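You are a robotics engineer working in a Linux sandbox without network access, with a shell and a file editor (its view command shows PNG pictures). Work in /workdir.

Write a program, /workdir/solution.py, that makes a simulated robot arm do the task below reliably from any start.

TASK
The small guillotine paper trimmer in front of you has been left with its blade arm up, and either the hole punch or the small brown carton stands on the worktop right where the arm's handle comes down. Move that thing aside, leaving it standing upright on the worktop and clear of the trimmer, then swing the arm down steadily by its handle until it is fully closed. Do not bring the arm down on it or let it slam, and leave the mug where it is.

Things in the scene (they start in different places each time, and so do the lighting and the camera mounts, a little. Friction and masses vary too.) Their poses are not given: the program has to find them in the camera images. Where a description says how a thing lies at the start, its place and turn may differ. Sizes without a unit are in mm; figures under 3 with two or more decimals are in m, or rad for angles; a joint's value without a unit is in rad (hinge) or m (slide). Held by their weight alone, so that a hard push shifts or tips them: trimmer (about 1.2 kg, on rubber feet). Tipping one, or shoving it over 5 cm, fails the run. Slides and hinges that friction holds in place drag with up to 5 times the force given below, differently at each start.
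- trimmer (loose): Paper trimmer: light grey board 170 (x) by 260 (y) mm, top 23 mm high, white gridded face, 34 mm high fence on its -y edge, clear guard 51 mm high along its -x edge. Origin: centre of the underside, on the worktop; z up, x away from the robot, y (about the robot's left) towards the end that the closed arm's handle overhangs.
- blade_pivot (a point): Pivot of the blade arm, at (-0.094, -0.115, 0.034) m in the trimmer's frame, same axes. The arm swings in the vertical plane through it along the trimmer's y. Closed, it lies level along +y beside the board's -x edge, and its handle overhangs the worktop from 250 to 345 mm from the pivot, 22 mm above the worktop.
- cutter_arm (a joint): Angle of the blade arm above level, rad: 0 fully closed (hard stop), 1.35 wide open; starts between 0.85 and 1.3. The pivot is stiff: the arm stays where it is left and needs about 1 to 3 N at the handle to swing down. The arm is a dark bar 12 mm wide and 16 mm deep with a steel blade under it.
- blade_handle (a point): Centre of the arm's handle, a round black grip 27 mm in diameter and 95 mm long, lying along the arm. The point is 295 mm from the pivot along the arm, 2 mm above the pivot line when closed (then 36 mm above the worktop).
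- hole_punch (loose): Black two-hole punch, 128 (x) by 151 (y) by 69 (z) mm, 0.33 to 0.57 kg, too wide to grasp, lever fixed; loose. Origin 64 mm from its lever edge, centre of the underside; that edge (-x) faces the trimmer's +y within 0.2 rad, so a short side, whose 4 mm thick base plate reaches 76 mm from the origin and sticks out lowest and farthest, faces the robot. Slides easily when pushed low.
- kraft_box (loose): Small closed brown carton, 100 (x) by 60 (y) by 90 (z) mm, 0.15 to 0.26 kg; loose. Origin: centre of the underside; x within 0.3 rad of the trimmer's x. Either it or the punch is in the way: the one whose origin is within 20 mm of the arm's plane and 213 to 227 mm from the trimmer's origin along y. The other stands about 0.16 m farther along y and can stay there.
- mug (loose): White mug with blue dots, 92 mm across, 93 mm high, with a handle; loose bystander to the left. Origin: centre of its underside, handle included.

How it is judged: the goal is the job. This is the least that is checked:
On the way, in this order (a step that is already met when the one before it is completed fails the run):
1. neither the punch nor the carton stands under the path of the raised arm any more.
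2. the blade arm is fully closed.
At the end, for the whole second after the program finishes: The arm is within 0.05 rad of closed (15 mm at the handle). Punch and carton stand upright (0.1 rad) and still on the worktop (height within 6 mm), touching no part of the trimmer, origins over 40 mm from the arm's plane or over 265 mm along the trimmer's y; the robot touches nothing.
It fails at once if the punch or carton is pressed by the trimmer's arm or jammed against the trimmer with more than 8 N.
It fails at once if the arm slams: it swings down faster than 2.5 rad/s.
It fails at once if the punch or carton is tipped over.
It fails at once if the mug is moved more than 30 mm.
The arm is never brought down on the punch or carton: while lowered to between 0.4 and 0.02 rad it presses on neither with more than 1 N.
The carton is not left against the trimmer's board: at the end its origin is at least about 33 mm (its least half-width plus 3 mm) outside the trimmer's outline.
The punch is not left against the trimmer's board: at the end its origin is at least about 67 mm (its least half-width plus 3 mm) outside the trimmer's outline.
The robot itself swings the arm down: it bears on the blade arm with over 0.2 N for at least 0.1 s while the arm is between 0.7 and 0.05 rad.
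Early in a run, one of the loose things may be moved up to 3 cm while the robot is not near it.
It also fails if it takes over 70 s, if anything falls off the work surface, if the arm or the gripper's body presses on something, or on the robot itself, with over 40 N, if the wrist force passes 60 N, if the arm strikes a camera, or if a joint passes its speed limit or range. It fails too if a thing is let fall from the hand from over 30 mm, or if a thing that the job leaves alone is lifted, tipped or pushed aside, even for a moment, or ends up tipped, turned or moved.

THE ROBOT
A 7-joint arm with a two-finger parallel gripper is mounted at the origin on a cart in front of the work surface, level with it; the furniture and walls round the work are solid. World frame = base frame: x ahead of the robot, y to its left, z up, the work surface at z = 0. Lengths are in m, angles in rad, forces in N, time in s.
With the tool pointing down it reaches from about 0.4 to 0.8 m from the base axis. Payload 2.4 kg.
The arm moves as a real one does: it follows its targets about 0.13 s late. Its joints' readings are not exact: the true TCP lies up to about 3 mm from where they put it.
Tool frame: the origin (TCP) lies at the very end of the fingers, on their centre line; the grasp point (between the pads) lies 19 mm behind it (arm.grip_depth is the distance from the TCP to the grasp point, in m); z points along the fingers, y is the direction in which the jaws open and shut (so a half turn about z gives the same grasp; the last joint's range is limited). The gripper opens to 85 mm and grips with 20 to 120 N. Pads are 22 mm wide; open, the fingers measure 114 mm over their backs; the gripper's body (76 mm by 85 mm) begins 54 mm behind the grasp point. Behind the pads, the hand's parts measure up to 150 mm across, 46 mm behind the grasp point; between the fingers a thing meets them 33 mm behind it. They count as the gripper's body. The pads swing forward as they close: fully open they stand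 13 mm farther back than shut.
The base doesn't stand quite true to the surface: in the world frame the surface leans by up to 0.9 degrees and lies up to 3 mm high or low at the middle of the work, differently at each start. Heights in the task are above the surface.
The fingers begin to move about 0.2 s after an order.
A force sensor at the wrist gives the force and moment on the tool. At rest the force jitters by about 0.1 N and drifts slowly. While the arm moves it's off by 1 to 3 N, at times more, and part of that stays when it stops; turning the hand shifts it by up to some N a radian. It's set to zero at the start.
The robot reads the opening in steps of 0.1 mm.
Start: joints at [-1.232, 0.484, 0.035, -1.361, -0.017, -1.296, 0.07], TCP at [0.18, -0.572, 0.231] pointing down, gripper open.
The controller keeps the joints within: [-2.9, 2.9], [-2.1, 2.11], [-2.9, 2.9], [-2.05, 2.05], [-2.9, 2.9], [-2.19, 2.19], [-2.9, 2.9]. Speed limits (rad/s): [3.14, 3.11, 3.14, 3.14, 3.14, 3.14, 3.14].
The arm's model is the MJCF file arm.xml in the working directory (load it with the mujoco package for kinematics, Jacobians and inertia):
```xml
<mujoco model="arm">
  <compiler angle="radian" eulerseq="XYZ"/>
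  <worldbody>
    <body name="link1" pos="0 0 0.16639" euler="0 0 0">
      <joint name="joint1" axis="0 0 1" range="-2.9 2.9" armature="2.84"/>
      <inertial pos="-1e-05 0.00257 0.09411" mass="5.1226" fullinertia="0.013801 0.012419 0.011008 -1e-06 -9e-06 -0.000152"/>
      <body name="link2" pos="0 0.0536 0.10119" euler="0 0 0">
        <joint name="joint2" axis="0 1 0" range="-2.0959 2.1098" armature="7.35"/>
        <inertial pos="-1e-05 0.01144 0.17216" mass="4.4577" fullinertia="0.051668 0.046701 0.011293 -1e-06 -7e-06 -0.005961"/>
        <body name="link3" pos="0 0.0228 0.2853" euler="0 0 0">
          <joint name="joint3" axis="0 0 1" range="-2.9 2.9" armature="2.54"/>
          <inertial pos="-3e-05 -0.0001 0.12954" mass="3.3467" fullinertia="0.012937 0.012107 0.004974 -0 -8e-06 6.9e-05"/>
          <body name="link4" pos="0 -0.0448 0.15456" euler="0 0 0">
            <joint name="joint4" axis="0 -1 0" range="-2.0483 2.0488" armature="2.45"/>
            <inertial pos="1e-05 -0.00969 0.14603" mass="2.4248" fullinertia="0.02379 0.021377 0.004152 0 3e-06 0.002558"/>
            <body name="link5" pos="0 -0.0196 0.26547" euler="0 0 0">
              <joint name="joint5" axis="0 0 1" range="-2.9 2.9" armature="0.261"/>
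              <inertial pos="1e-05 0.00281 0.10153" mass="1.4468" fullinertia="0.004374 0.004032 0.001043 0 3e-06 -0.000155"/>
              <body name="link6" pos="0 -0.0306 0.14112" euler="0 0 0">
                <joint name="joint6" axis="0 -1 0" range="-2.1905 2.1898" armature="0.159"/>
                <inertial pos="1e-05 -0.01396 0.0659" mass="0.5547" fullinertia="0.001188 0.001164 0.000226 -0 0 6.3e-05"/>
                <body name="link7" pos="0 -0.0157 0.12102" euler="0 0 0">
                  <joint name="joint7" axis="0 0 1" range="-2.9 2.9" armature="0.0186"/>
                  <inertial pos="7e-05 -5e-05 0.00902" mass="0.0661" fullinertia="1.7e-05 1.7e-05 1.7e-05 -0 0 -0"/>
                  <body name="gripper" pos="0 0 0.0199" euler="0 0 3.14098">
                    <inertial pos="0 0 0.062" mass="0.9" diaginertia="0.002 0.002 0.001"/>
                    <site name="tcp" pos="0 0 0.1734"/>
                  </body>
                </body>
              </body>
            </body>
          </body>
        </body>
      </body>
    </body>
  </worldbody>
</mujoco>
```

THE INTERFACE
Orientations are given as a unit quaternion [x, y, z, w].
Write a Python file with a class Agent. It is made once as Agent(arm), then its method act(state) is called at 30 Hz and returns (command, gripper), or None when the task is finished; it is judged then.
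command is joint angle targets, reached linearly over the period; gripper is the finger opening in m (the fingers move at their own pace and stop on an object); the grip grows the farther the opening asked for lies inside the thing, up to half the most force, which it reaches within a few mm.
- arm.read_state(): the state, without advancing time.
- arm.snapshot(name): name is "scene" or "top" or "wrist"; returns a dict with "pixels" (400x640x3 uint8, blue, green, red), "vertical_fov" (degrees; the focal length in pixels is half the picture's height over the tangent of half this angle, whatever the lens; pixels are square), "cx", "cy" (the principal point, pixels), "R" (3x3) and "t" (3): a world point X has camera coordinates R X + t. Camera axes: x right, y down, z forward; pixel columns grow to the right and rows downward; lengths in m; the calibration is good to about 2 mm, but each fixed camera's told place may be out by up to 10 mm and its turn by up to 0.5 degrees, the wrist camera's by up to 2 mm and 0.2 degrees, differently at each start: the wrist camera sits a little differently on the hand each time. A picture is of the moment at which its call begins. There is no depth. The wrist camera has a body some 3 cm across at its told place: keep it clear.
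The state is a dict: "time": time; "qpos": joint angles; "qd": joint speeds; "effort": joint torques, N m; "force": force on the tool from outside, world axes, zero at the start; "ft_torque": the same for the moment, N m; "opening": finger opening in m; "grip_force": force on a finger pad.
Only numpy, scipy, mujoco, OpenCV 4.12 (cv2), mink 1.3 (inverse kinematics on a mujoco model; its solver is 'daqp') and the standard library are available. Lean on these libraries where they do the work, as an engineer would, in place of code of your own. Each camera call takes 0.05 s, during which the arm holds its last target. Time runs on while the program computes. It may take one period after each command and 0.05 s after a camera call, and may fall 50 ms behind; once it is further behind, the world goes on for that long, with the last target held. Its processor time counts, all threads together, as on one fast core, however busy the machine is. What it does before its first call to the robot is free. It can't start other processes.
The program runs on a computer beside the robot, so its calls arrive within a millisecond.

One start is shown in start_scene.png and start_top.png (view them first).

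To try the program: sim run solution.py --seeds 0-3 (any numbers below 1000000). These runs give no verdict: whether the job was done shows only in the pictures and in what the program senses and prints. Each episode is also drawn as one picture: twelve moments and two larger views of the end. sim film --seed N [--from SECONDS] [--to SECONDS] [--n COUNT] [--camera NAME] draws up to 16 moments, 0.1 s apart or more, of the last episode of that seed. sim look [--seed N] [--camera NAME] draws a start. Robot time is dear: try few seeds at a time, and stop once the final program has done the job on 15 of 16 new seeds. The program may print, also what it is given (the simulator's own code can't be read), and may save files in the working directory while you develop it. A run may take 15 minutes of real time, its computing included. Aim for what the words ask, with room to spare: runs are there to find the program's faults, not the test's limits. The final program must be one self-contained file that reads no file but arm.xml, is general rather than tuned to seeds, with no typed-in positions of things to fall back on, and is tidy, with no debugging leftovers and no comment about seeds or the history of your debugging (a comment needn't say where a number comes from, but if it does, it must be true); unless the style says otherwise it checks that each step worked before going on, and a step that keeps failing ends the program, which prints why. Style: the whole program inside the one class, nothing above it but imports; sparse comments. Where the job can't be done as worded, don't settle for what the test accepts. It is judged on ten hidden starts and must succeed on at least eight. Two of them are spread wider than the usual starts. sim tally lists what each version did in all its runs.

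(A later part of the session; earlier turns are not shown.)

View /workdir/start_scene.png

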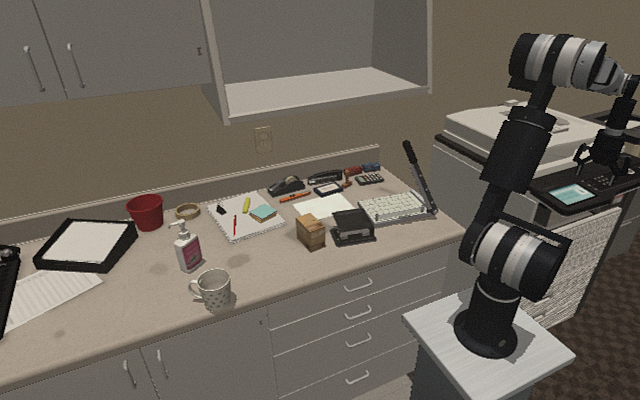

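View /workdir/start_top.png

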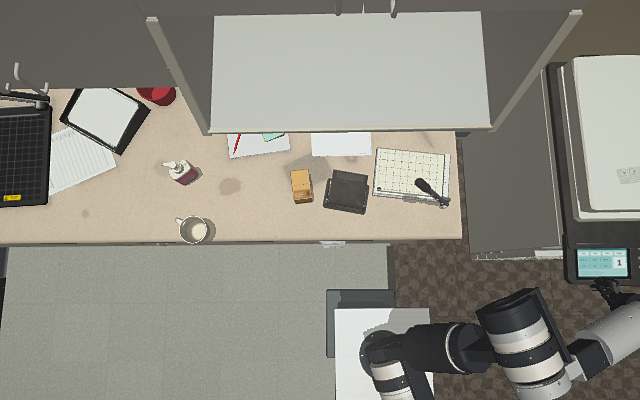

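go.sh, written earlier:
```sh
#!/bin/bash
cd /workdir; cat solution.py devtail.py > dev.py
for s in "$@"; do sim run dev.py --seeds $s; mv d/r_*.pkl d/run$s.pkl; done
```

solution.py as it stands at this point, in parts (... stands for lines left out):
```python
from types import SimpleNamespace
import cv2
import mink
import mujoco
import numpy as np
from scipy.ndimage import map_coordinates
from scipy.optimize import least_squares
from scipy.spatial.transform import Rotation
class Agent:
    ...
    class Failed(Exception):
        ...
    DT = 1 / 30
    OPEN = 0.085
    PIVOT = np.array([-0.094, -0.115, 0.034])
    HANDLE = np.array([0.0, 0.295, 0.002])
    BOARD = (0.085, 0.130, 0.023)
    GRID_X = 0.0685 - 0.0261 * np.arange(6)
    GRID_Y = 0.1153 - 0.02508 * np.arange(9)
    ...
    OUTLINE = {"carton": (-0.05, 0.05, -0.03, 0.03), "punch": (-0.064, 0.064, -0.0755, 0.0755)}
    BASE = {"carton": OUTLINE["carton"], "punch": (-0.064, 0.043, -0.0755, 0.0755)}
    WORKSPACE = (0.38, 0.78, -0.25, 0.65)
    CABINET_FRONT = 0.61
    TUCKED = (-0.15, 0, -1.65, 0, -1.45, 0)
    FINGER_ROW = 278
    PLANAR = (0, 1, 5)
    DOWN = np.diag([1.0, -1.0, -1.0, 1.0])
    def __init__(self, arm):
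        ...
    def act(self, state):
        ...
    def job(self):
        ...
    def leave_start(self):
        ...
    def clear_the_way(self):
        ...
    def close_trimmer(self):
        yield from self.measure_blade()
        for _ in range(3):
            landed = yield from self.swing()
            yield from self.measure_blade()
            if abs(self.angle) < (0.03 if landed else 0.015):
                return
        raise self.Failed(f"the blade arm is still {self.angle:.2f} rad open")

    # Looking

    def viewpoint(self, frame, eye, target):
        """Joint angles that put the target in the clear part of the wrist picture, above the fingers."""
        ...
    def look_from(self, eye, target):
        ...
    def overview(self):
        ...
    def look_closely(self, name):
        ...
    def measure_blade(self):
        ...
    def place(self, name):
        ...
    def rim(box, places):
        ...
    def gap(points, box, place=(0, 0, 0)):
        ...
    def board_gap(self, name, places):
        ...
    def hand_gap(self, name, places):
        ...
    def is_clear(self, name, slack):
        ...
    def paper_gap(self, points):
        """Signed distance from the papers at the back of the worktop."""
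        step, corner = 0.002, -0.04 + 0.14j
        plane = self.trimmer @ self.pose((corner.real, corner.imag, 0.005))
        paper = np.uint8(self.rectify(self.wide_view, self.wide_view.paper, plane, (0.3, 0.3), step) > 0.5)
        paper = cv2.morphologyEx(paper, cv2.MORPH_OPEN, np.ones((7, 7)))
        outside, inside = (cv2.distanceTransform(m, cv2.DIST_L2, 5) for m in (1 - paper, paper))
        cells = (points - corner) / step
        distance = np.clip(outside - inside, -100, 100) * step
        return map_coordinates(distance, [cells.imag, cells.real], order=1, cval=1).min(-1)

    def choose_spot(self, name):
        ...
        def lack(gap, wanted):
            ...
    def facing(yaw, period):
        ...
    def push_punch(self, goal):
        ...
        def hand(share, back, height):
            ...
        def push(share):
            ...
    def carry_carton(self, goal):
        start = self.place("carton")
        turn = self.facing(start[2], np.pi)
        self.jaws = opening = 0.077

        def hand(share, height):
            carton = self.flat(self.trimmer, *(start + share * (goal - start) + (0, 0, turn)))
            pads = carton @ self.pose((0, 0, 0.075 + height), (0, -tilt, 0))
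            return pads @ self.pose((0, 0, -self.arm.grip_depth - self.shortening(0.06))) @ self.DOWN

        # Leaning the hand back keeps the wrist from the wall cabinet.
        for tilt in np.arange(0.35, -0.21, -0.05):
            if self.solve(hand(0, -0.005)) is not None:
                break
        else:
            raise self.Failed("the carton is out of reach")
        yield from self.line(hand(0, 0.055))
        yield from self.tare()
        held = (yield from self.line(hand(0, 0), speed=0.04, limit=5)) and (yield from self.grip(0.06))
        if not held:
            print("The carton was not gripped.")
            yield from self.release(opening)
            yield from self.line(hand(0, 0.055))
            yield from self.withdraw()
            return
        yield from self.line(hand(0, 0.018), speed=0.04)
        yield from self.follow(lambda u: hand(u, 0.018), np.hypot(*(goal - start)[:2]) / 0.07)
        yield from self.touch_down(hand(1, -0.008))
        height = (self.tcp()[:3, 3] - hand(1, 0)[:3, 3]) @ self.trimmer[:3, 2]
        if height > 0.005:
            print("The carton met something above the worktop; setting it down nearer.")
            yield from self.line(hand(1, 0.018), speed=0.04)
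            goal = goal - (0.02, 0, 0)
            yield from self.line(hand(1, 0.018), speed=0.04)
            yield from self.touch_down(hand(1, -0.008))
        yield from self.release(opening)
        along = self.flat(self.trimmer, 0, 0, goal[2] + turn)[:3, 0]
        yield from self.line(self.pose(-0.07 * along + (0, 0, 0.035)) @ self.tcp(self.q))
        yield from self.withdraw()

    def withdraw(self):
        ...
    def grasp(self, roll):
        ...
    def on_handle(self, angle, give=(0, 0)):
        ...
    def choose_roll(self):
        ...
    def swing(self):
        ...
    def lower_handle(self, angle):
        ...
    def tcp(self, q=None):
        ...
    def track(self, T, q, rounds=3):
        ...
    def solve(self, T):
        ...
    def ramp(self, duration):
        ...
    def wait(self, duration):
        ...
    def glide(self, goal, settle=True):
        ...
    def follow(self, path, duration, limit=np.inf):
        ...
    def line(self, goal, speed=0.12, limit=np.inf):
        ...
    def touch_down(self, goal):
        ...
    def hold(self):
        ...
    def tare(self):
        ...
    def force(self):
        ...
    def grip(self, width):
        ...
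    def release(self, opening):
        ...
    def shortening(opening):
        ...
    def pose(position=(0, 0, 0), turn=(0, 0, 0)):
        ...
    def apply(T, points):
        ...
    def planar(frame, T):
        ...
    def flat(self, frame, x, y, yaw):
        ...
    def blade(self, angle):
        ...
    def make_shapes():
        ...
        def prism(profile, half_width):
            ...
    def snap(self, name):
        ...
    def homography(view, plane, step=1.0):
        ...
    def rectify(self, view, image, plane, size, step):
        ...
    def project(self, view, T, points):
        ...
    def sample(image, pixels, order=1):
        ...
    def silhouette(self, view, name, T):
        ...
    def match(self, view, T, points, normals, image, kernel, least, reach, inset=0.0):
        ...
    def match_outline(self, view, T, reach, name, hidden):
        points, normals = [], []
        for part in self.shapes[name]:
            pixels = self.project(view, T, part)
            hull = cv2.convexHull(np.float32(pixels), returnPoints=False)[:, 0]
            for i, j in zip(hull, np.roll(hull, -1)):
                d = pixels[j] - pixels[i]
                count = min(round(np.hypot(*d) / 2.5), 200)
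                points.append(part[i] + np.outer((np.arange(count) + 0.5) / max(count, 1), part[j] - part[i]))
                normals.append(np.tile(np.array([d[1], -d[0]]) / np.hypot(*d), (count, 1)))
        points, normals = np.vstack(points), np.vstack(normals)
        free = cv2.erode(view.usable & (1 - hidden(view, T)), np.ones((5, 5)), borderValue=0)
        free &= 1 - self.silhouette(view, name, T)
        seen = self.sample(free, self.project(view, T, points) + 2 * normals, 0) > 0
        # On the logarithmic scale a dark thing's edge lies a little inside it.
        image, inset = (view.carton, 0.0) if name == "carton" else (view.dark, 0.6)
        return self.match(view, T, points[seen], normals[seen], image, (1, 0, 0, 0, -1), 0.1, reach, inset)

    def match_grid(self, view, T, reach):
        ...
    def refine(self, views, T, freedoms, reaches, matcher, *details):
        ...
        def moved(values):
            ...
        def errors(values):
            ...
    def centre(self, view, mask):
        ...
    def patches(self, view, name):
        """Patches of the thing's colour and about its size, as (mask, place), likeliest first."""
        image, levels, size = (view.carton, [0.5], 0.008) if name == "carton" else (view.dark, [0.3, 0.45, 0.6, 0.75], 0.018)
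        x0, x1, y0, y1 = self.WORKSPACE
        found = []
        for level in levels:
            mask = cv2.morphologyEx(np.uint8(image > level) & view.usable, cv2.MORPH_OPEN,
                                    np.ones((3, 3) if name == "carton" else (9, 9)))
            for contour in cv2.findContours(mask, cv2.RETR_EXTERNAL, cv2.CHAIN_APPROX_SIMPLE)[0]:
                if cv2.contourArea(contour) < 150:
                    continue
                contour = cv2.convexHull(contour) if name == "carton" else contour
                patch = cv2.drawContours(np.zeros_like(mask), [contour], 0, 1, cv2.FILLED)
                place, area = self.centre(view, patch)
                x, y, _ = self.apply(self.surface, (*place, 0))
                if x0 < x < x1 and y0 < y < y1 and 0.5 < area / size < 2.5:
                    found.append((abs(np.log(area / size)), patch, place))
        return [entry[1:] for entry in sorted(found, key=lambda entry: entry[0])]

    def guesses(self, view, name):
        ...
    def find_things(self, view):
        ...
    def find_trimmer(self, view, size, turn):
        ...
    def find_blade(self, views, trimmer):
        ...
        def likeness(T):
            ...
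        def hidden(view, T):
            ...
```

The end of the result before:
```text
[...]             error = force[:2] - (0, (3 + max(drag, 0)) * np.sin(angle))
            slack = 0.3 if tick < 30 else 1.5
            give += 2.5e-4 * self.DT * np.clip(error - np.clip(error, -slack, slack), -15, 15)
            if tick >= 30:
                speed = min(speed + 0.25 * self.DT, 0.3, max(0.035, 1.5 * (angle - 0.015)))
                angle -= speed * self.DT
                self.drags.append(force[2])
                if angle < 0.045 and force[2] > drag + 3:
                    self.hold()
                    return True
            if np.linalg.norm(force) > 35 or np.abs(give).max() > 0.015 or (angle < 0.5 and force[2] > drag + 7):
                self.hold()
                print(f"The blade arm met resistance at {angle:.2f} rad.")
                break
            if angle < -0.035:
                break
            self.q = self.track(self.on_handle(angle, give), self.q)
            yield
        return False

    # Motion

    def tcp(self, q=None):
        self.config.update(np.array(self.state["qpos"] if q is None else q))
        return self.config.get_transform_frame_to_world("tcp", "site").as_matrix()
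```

```bash
cd /workdir; python - <<'E'
s=open('/workdir/solution.py').read()
def R(a,b,n=1):
    global s
    assert s.count(a)==n,a
    s=s.replace(a,b)
R("""        image, levels, size = (view.carton, [0.5], 0.008) if name == "carton" else (view.dark, [0.3, 0.45, 0.6, 0.75], 0.018)
""","""        image, levels, size, speck = {"carton": (view.carton, [0.5], 0.008, 3),
                                      "punch": (view.dark, [0.3, 0.45, 0.6, 0.75], 0.018, 9)}[name]
""")
R("""cv2.MORPH_OPEN,
                                    np.ones((3, 3) if name == "carton" else (9, 9)))""","cv2.MORPH_OPEN, np.ones((speck, speck)))")
a=s.index("        yield from self.touch_down(hand(1, -0.008))\n        height =");b=s.index("        yield from self.release(opening)\n        along")
s=s[:a]+'''        for _ in range(3):
            yield from self.touch_down(hand(1, -0.008))
            if (self.tcp()[:3, 3] - hand(1, 0)[:3, 3]) @ self.trimmer[:3, 2] < 0.005:
                break
            print("The carton met something above the worktop; trying a nearer spot.")
            yield from self.line(hand(1, 0.018), speed=0.04)
            goal = goal - (0.012, 0, 0)
            yield from self.line(hand(1, 0.018), speed=0.04)
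        else:
            raise self.Failed("the carton could not be set down")
'''+s[b:]
R("# On the logarithmic scale a dark thing's edge lies a little inside it.","# On the logarithmic scale a dark thing's edge appears a little inside it.")
open('/workdir/solution.py','w').write(s)
E
awk 'length>120' solution.py; md5sum solution.py; sim run solution.py --seeds 1000-1007 | grep -v printed
```

```text
98a52af61663b0e9ad2db48e77c34d89  solution.py
seed 1000: ran (43.26 s, 0.62 s of it while the program computed)
  peaks (forces smoothed over 0.04 s; joint_speed as a share of its limit): {'wrist_N': 11.61, 'joint_speed': 0.41}
    The carton stands clear: 0.120 m from the arm's plane, 0.188 m along the trimmer.
    Done: the blade arm is closed (seen at 0.012 rad).
seed 1001: ran (43.61 s, 0.57 s of it while the program computed)
  peaks (forces smoothed over 0.04 s; joint_speed as a share of its limit): {'wrist_N': 18.99, 'joint_speed': 0.39}
    The carton stands clear: 0.130 m from the arm's plane, 0.187 m along the trimmer.
    Done: the blade arm is closed (seen at 0.006 rad).
seed 1002: ran (45.74 s, 0.41 s of it while the program computed)
  peaks (forces smoothed over 0.04 s; joint_speed as a share of its limit): {'wrist_N': 12.94, 'joint_speed': 0.42}
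    The punch stands clear: 0.133 m from the arm's plane, 0.236 m along the trimmer.
    Done: the blade arm is closed (seen at 0.010 rad).
seed 1003: ran (44.32 s, 0.65 s of it while the program computed)
  peaks (forces smoothed over 0.04 s; joint_speed as a share of its limit): {'wrist_N': 19.34, 'joint_speed': 0.41}
    The carton stands clear: 0.135 m from the arm's plane, 0.221 m along the trimmer.
    Done: the blade arm is closed (seen at 0.002 rad).
seed 1004: ran (43.33 s, 0.29 s of it while the program computed)
  peaks (forces smoothed over 0.04 s; joint_speed as a share of its limit): {'wrist_N': 13.35, 'joint_speed': 0.42}
    The punch stands clear: 0.107 m from the arm's plane, 0.247 m along the trimmer.
    Done: the blade arm is closed (seen at 0.019 rad).
seed 1005: ran (43.9 s, 0.33 s of it while the program computed)
  peaks (forces smoothed over 0.04 s; joint_speed as a share of its limit): {'wrist_N': 10.27, 'joint_speed': 0.43}
    The punch stands clear: 0.110 m from the arm's plane, 0.240 m along the trimmer.
    Done: the blade arm is closed (seen at 0.012 rad).
seed 1006: ran (44.59 s, 0.36 s of it while the program computed)
  peaks (forces smoothed over 0.04 s; joint_speed as a share of its limit): {'wrist_N': 18.99, 'joint_speed': 0.4}
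    The carton stands clear: 0.127 m from the arm's plane, 0.229 m along the trimmer.
    Done: the blade arm is closed (seen at 0.005 rad).
seed 1007: ran (45.13 s, 0.29 s of it while the program computed)
  peaks (forces smoothed over 0.04 s; joint_speed as a share of its limit): {'wrist_N': 10.94, 'joint_speed': 0.43}
    The punch stands clear: 0.115 m from the arm's plane, 0.240 m along the trimmer.
    Done: the blade arm is closed (seen at 0.010 rad).
seed 1000 drawn, picture: /workdir/pics/film_29_1000.png
seed 1001 drawn, picture: /workdir/pics/film_29_1001.png
seed 1002 drawn, picture: /workdir/pics/film_29_1002.png
seed 1003 drawn, picture: /workdir/pics/film_29_1003.png
seed 1004 drawn, picture: /workdir/pics/film_29_1004.png
seed 1005 drawn, picture: /workdir/pics/film_29_1005.png
seed 1006 drawn, picture: /workdir/pics/film_29_1006.png
seed 1007 drawn, picture: /workdir/pics/film_29_1007.png
8 run
```

```bash
cd /workdir; cat > ends.py <<'E'
import cv2,glob,sys,numpy as np
r=[]
for s in sys.argv[1:]:
    a=cv2.imread(sorted(glob.glob(f'pics/film_*_{s}.png'))[-1]);b=np.hstack([a[675:1000,:600],cv2.resize(a[815:985,700:1060],(400,189),interpolation=cv2.INTER_CUBIC)[:189].repeat(1,0).copy() if 0 else cv2.resize(a[800:1000,700:1060],(585,325))]);cv2.putText(b,s,(5,50),0,.9,(0,0,255),2);r.append(cv2.resize(b,None,fx=.8,fy=.8))
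cv2.imwrite('m.png',np.vstack([np.hstack(r[i:i+2]) for i in range(0,len(r),2)]))
E
python ends.py 1000 1001 1002 1003 1004 1005 1006 1007
```

View /workdir/m.png

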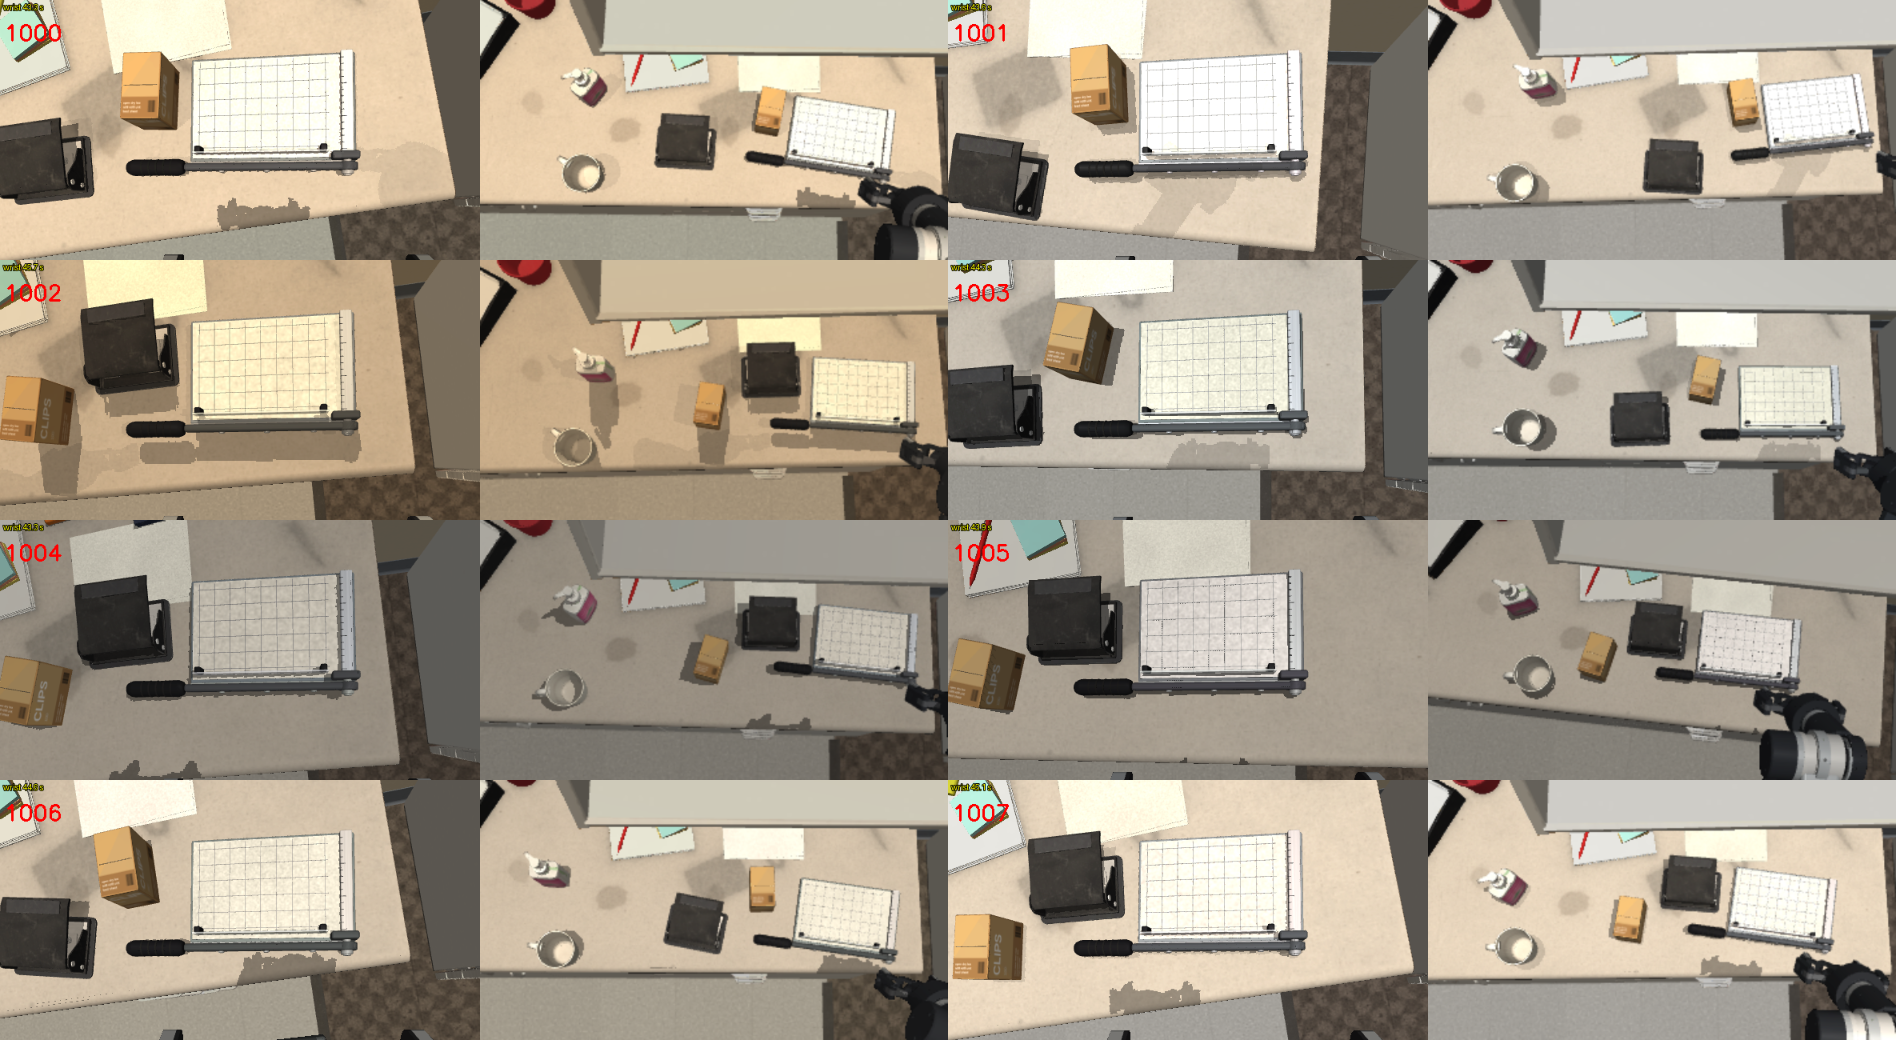

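```bash
cd /workdir; sim run solution.py --seeds 52010-52017 | grep -v -E "printed|drawn"; python ends.py $(seq 52010 52017); md5sum solution.py; sim tally
```

View /workdir/m.png

```text
seed 52010: ran (43.8 s, 0.57 s of it while the program computed)
  peaks (forces smoothed over 0.04 s; joint_speed as a share of its limit): {'wrist_N': 11.04, 'joint_speed': 0.42}
    The carton stands clear: 0.119 m from the arm's plane, 0.229 m along the trimmer.
    Done: the blade arm is closed (seen at 0.002 rad).
seed 52011: ran (43.9 s, 0.3 s of it while the program computed)
  peaks (forces smoothed over 0.04 s; joint_speed as a share of its limit): {'wrist_N': 13.06, 'joint_speed': 0.41}
    The carton stands clear: 0.119 m from the arm's plane, 0.229 m along the trimmer.
    Done: the blade arm is closed (seen at 0.009 rad).
seed 52012: ran (43.39 s, 0.29 s of it while the program computed)
  peaks (forces smoothed over 0.04 s; joint_speed as a share of its limit): {'wrist_N': 15.14, 'joint_speed': 0.39}
    The carton stands clear: 0.131 m from the arm's plane, 0.226 m along the trimmer.
    Done: the blade arm is closed (seen at 0.006 rad).
seed 52013: ran (45.56 s, 0.29 s of it while the program computed)
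  peaks (forces smoothed over 0.04 s; joint_speed as a share of its limit): {'wrist_N': 12.25, 'joint_speed': 0.42}
    The punch stands clear: 0.158 m from the arm's plane, 0.240 m along the trimmer.
    Done: the blade arm is closed (seen at 0.003 rad).
seed 52014: ran (43.28 s, 0.57 s of it while the program computed)
  peaks (forces smoothed over 0.04 s; joint_speed as a share of its limit): {'wrist_N': 17.19, 'joint_speed': 0.4}
    The carton stands clear: 0.122 m from the arm's plane, 0.208 m along the trimmer.
    Done: the blade arm is closed (seen at 0.011 rad).
seed 52015: ran (42.95 s, 0.58 s of it while the program computed)
  peaks (forces smoothed over 0.04 s; joint_speed as a share of its limit): {'wrist_N': 15.86, 'joint_speed': 0.4}
    The carton stands clear: 0.123 m from the arm's plane, 0.230 m along the trimmer.
    Done: the blade arm is closed (seen at 0.010 rad).
seed 52016: ran (43.52 s, 0.65 s of it while the program computed)
  peaks (forces smoothed over 0.04 s; joint_speed as a share of its limit): {'wrist_N': 19.51, 'joint_speed': 0.41}
    The carton stands clear: 0.131 m from the arm's plane, 0.200 m along the trimmer.
    Done: the blade arm is closed (seen at 0.013 rad).
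seed 52017: ran (46.68 s, 0.38 s of it while the program computed)
  peaks (forces smoothed over 0.04 s; joint_speed as a share of its limit): {'wrist_N': 13.23, 'joint_speed': 0.42}
    Something has shifted; looking again.
    The punch stands clear: 0.127 m from the arm's plane, 0.256 m along the trimmer.
    Done: the blade arm is closed (seen at 0.004 rad).
8 run
98a52af61663b0e9ad2db48e77c34d89  solution.py
version 1, grab.py: 2 runs, on seeds 0-1; peak wrist force 0 N, highest fall 0 mm, largest shift of a thing to be left alone 0 mm
version 2, views.py: 1 runs, on seeds 4; peak wrist force 1 N, highest fall 0 mm, largest shift of a thing to be left alone 0 mm
version 3, views.py: 7 runs, on seeds 5,8,11,13,17,20,23; peak wrist force 1 N, highest fall 0 mm, largest shift of a thing to be left alone 0 mm
version 4, dev.py: 2 runs, on seeds 4-5; peak wrist force 11 N, highest fall 0 mm, largest shift of a thing to be left alone 0 mm
version 5, dev.py: 4 runs, on seeds 10,19-20,23; peak wrist force 16 N, highest fall 0 mm, largest shift of a thing to be left alone 0 mm
version 6, faulty.py: 2 runs, on seeds 13,15; peak wrist force 11 N, highest fall 0 mm, largest shift of a thing to be left alone 0 mm
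version 7, dev.py: 3 runs, on seeds 8,11-12; peak wrist force 11 N, highest fall 0 mm, largest shift of a thing to be left alone 0 mm
version 8, solution.py as it stands: 16 runs, on seeds 1000-1007,52010-52017; peak wrist force 20 N, highest fall 0 mm, largest shift of a thing to be left alone 0 mm
```

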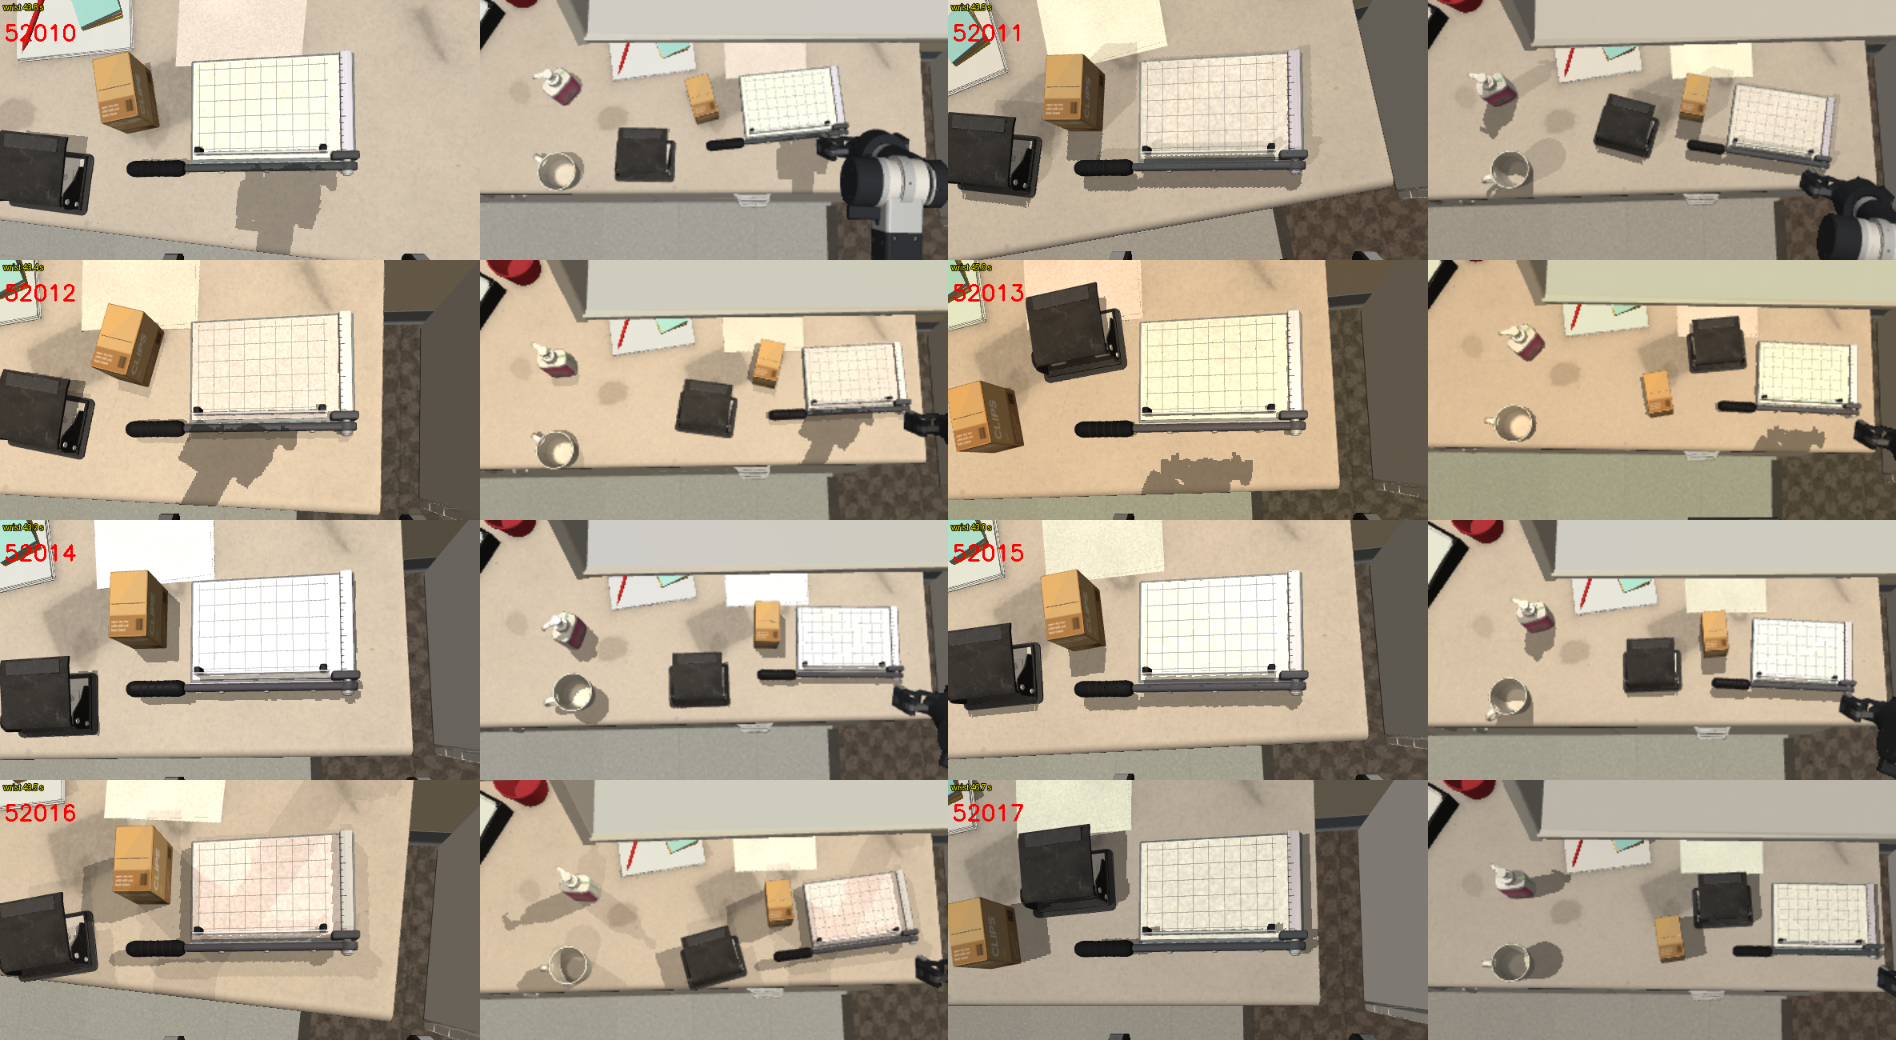

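```bash
cd /workdir; f=$(sim film --seed 52017 --from 0 --to 10 --n 9 --camera scene | awk '{print $2}'); cp $f m.png; python -c "
import cv2;a=cv2.imread('m.png');cv2.imwrite('m.png',cv2.resize(a,None,fx=1.6,fy=1.6,interpolation=cv2.INTER_CUBIC))"; mkdir -p dev; mv grab.py views.py head.py off*.py dry.py dev.py devtail.py fault*.py plot.py ends.py tl.py go.sh l.txt m2.png d dev/; rm -rf __pycache__; ls
```

View /workdir/m.png

```text
arm.xml
dev
m.png
pics
solution.py
start_scene.png
start_top.png
```

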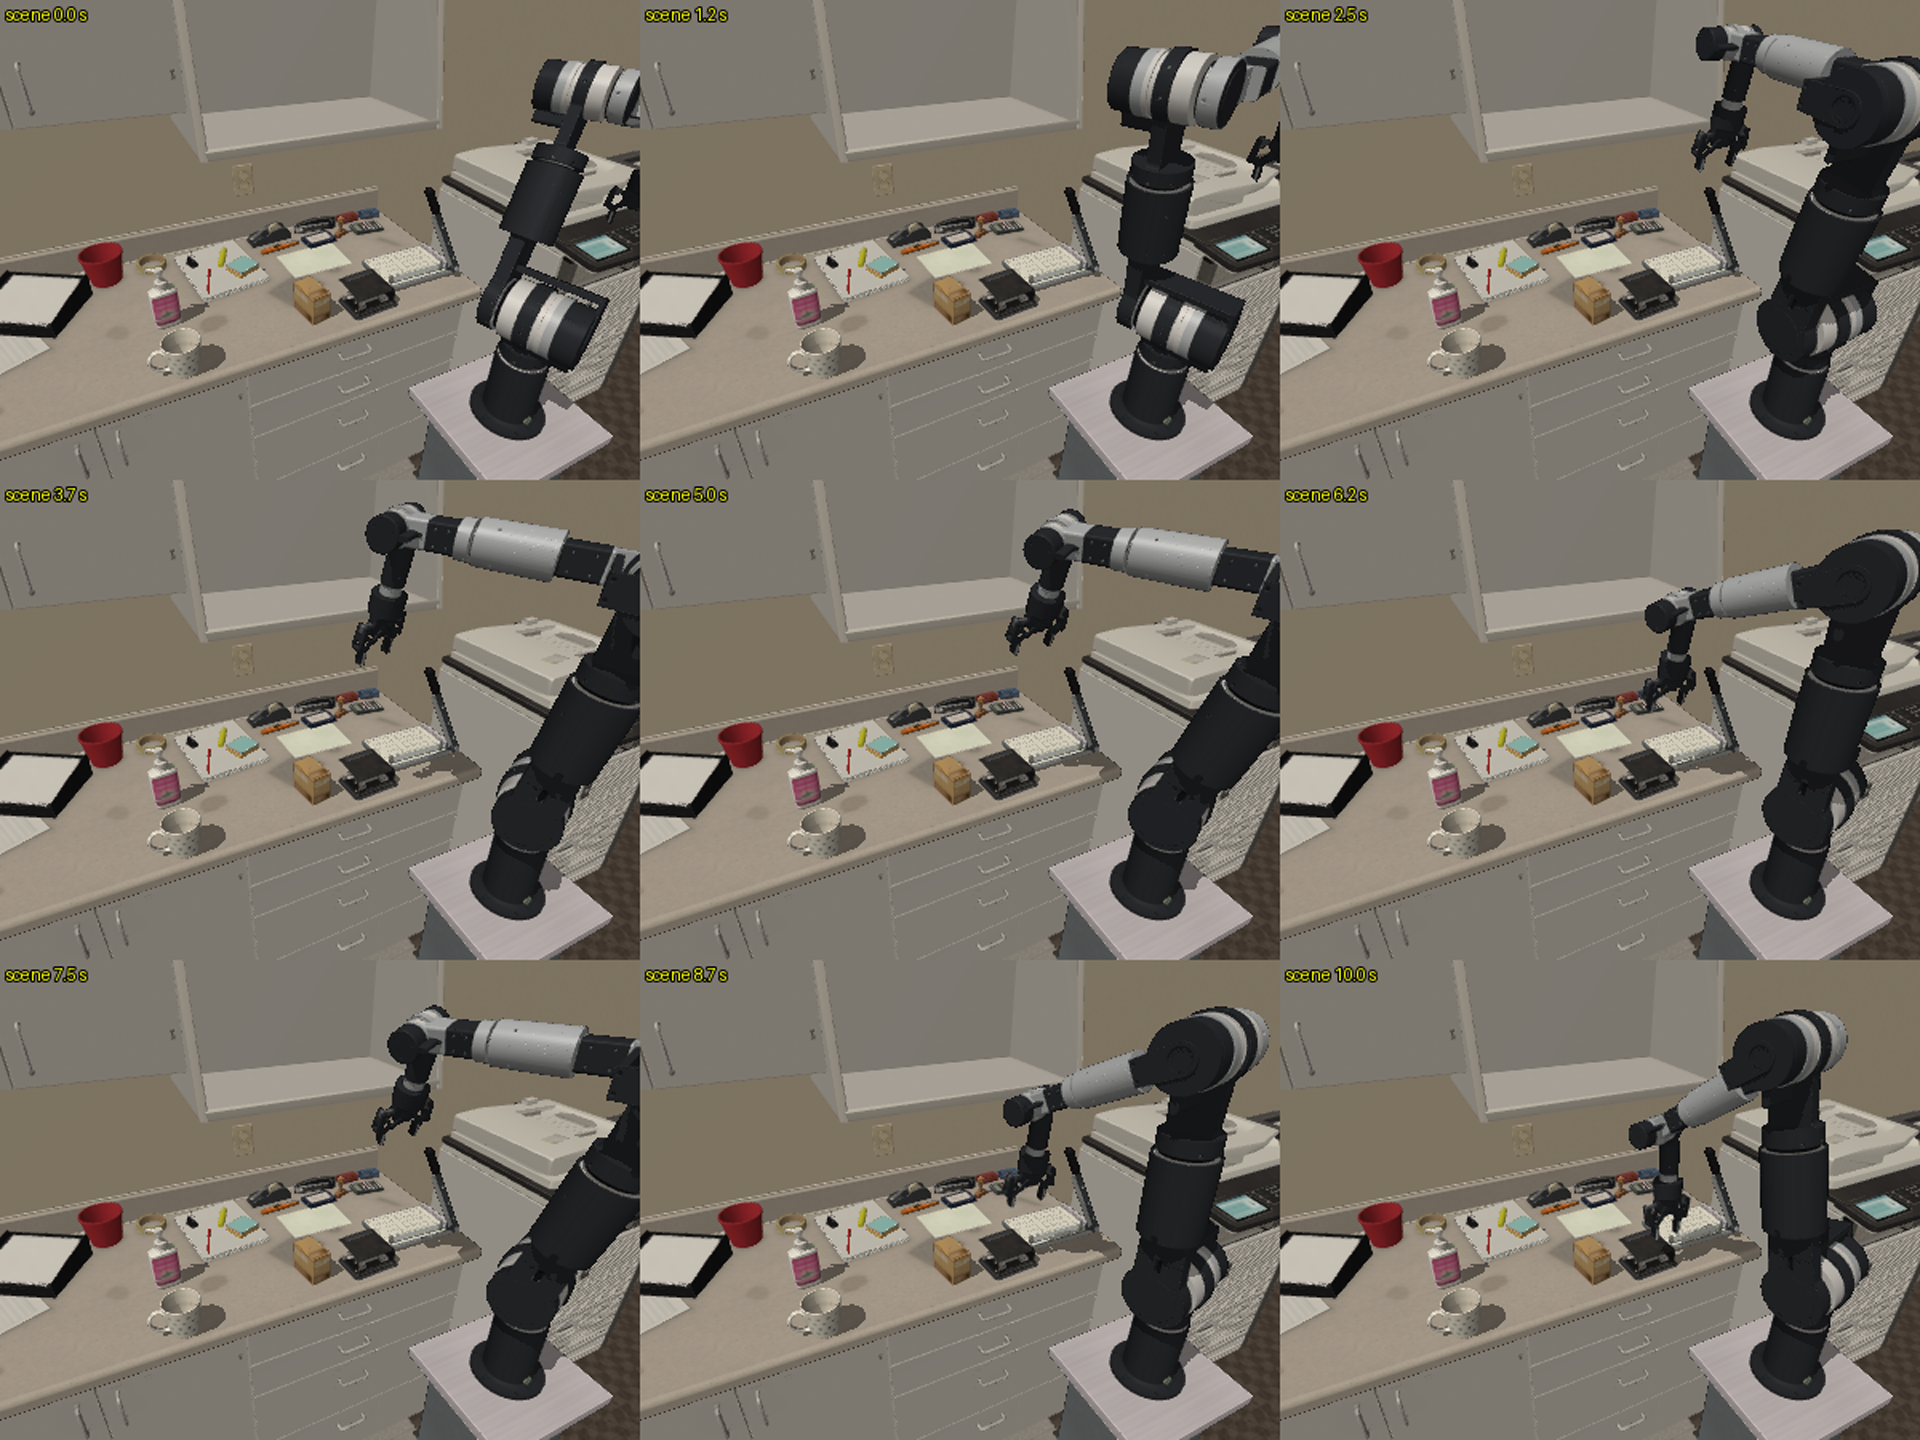

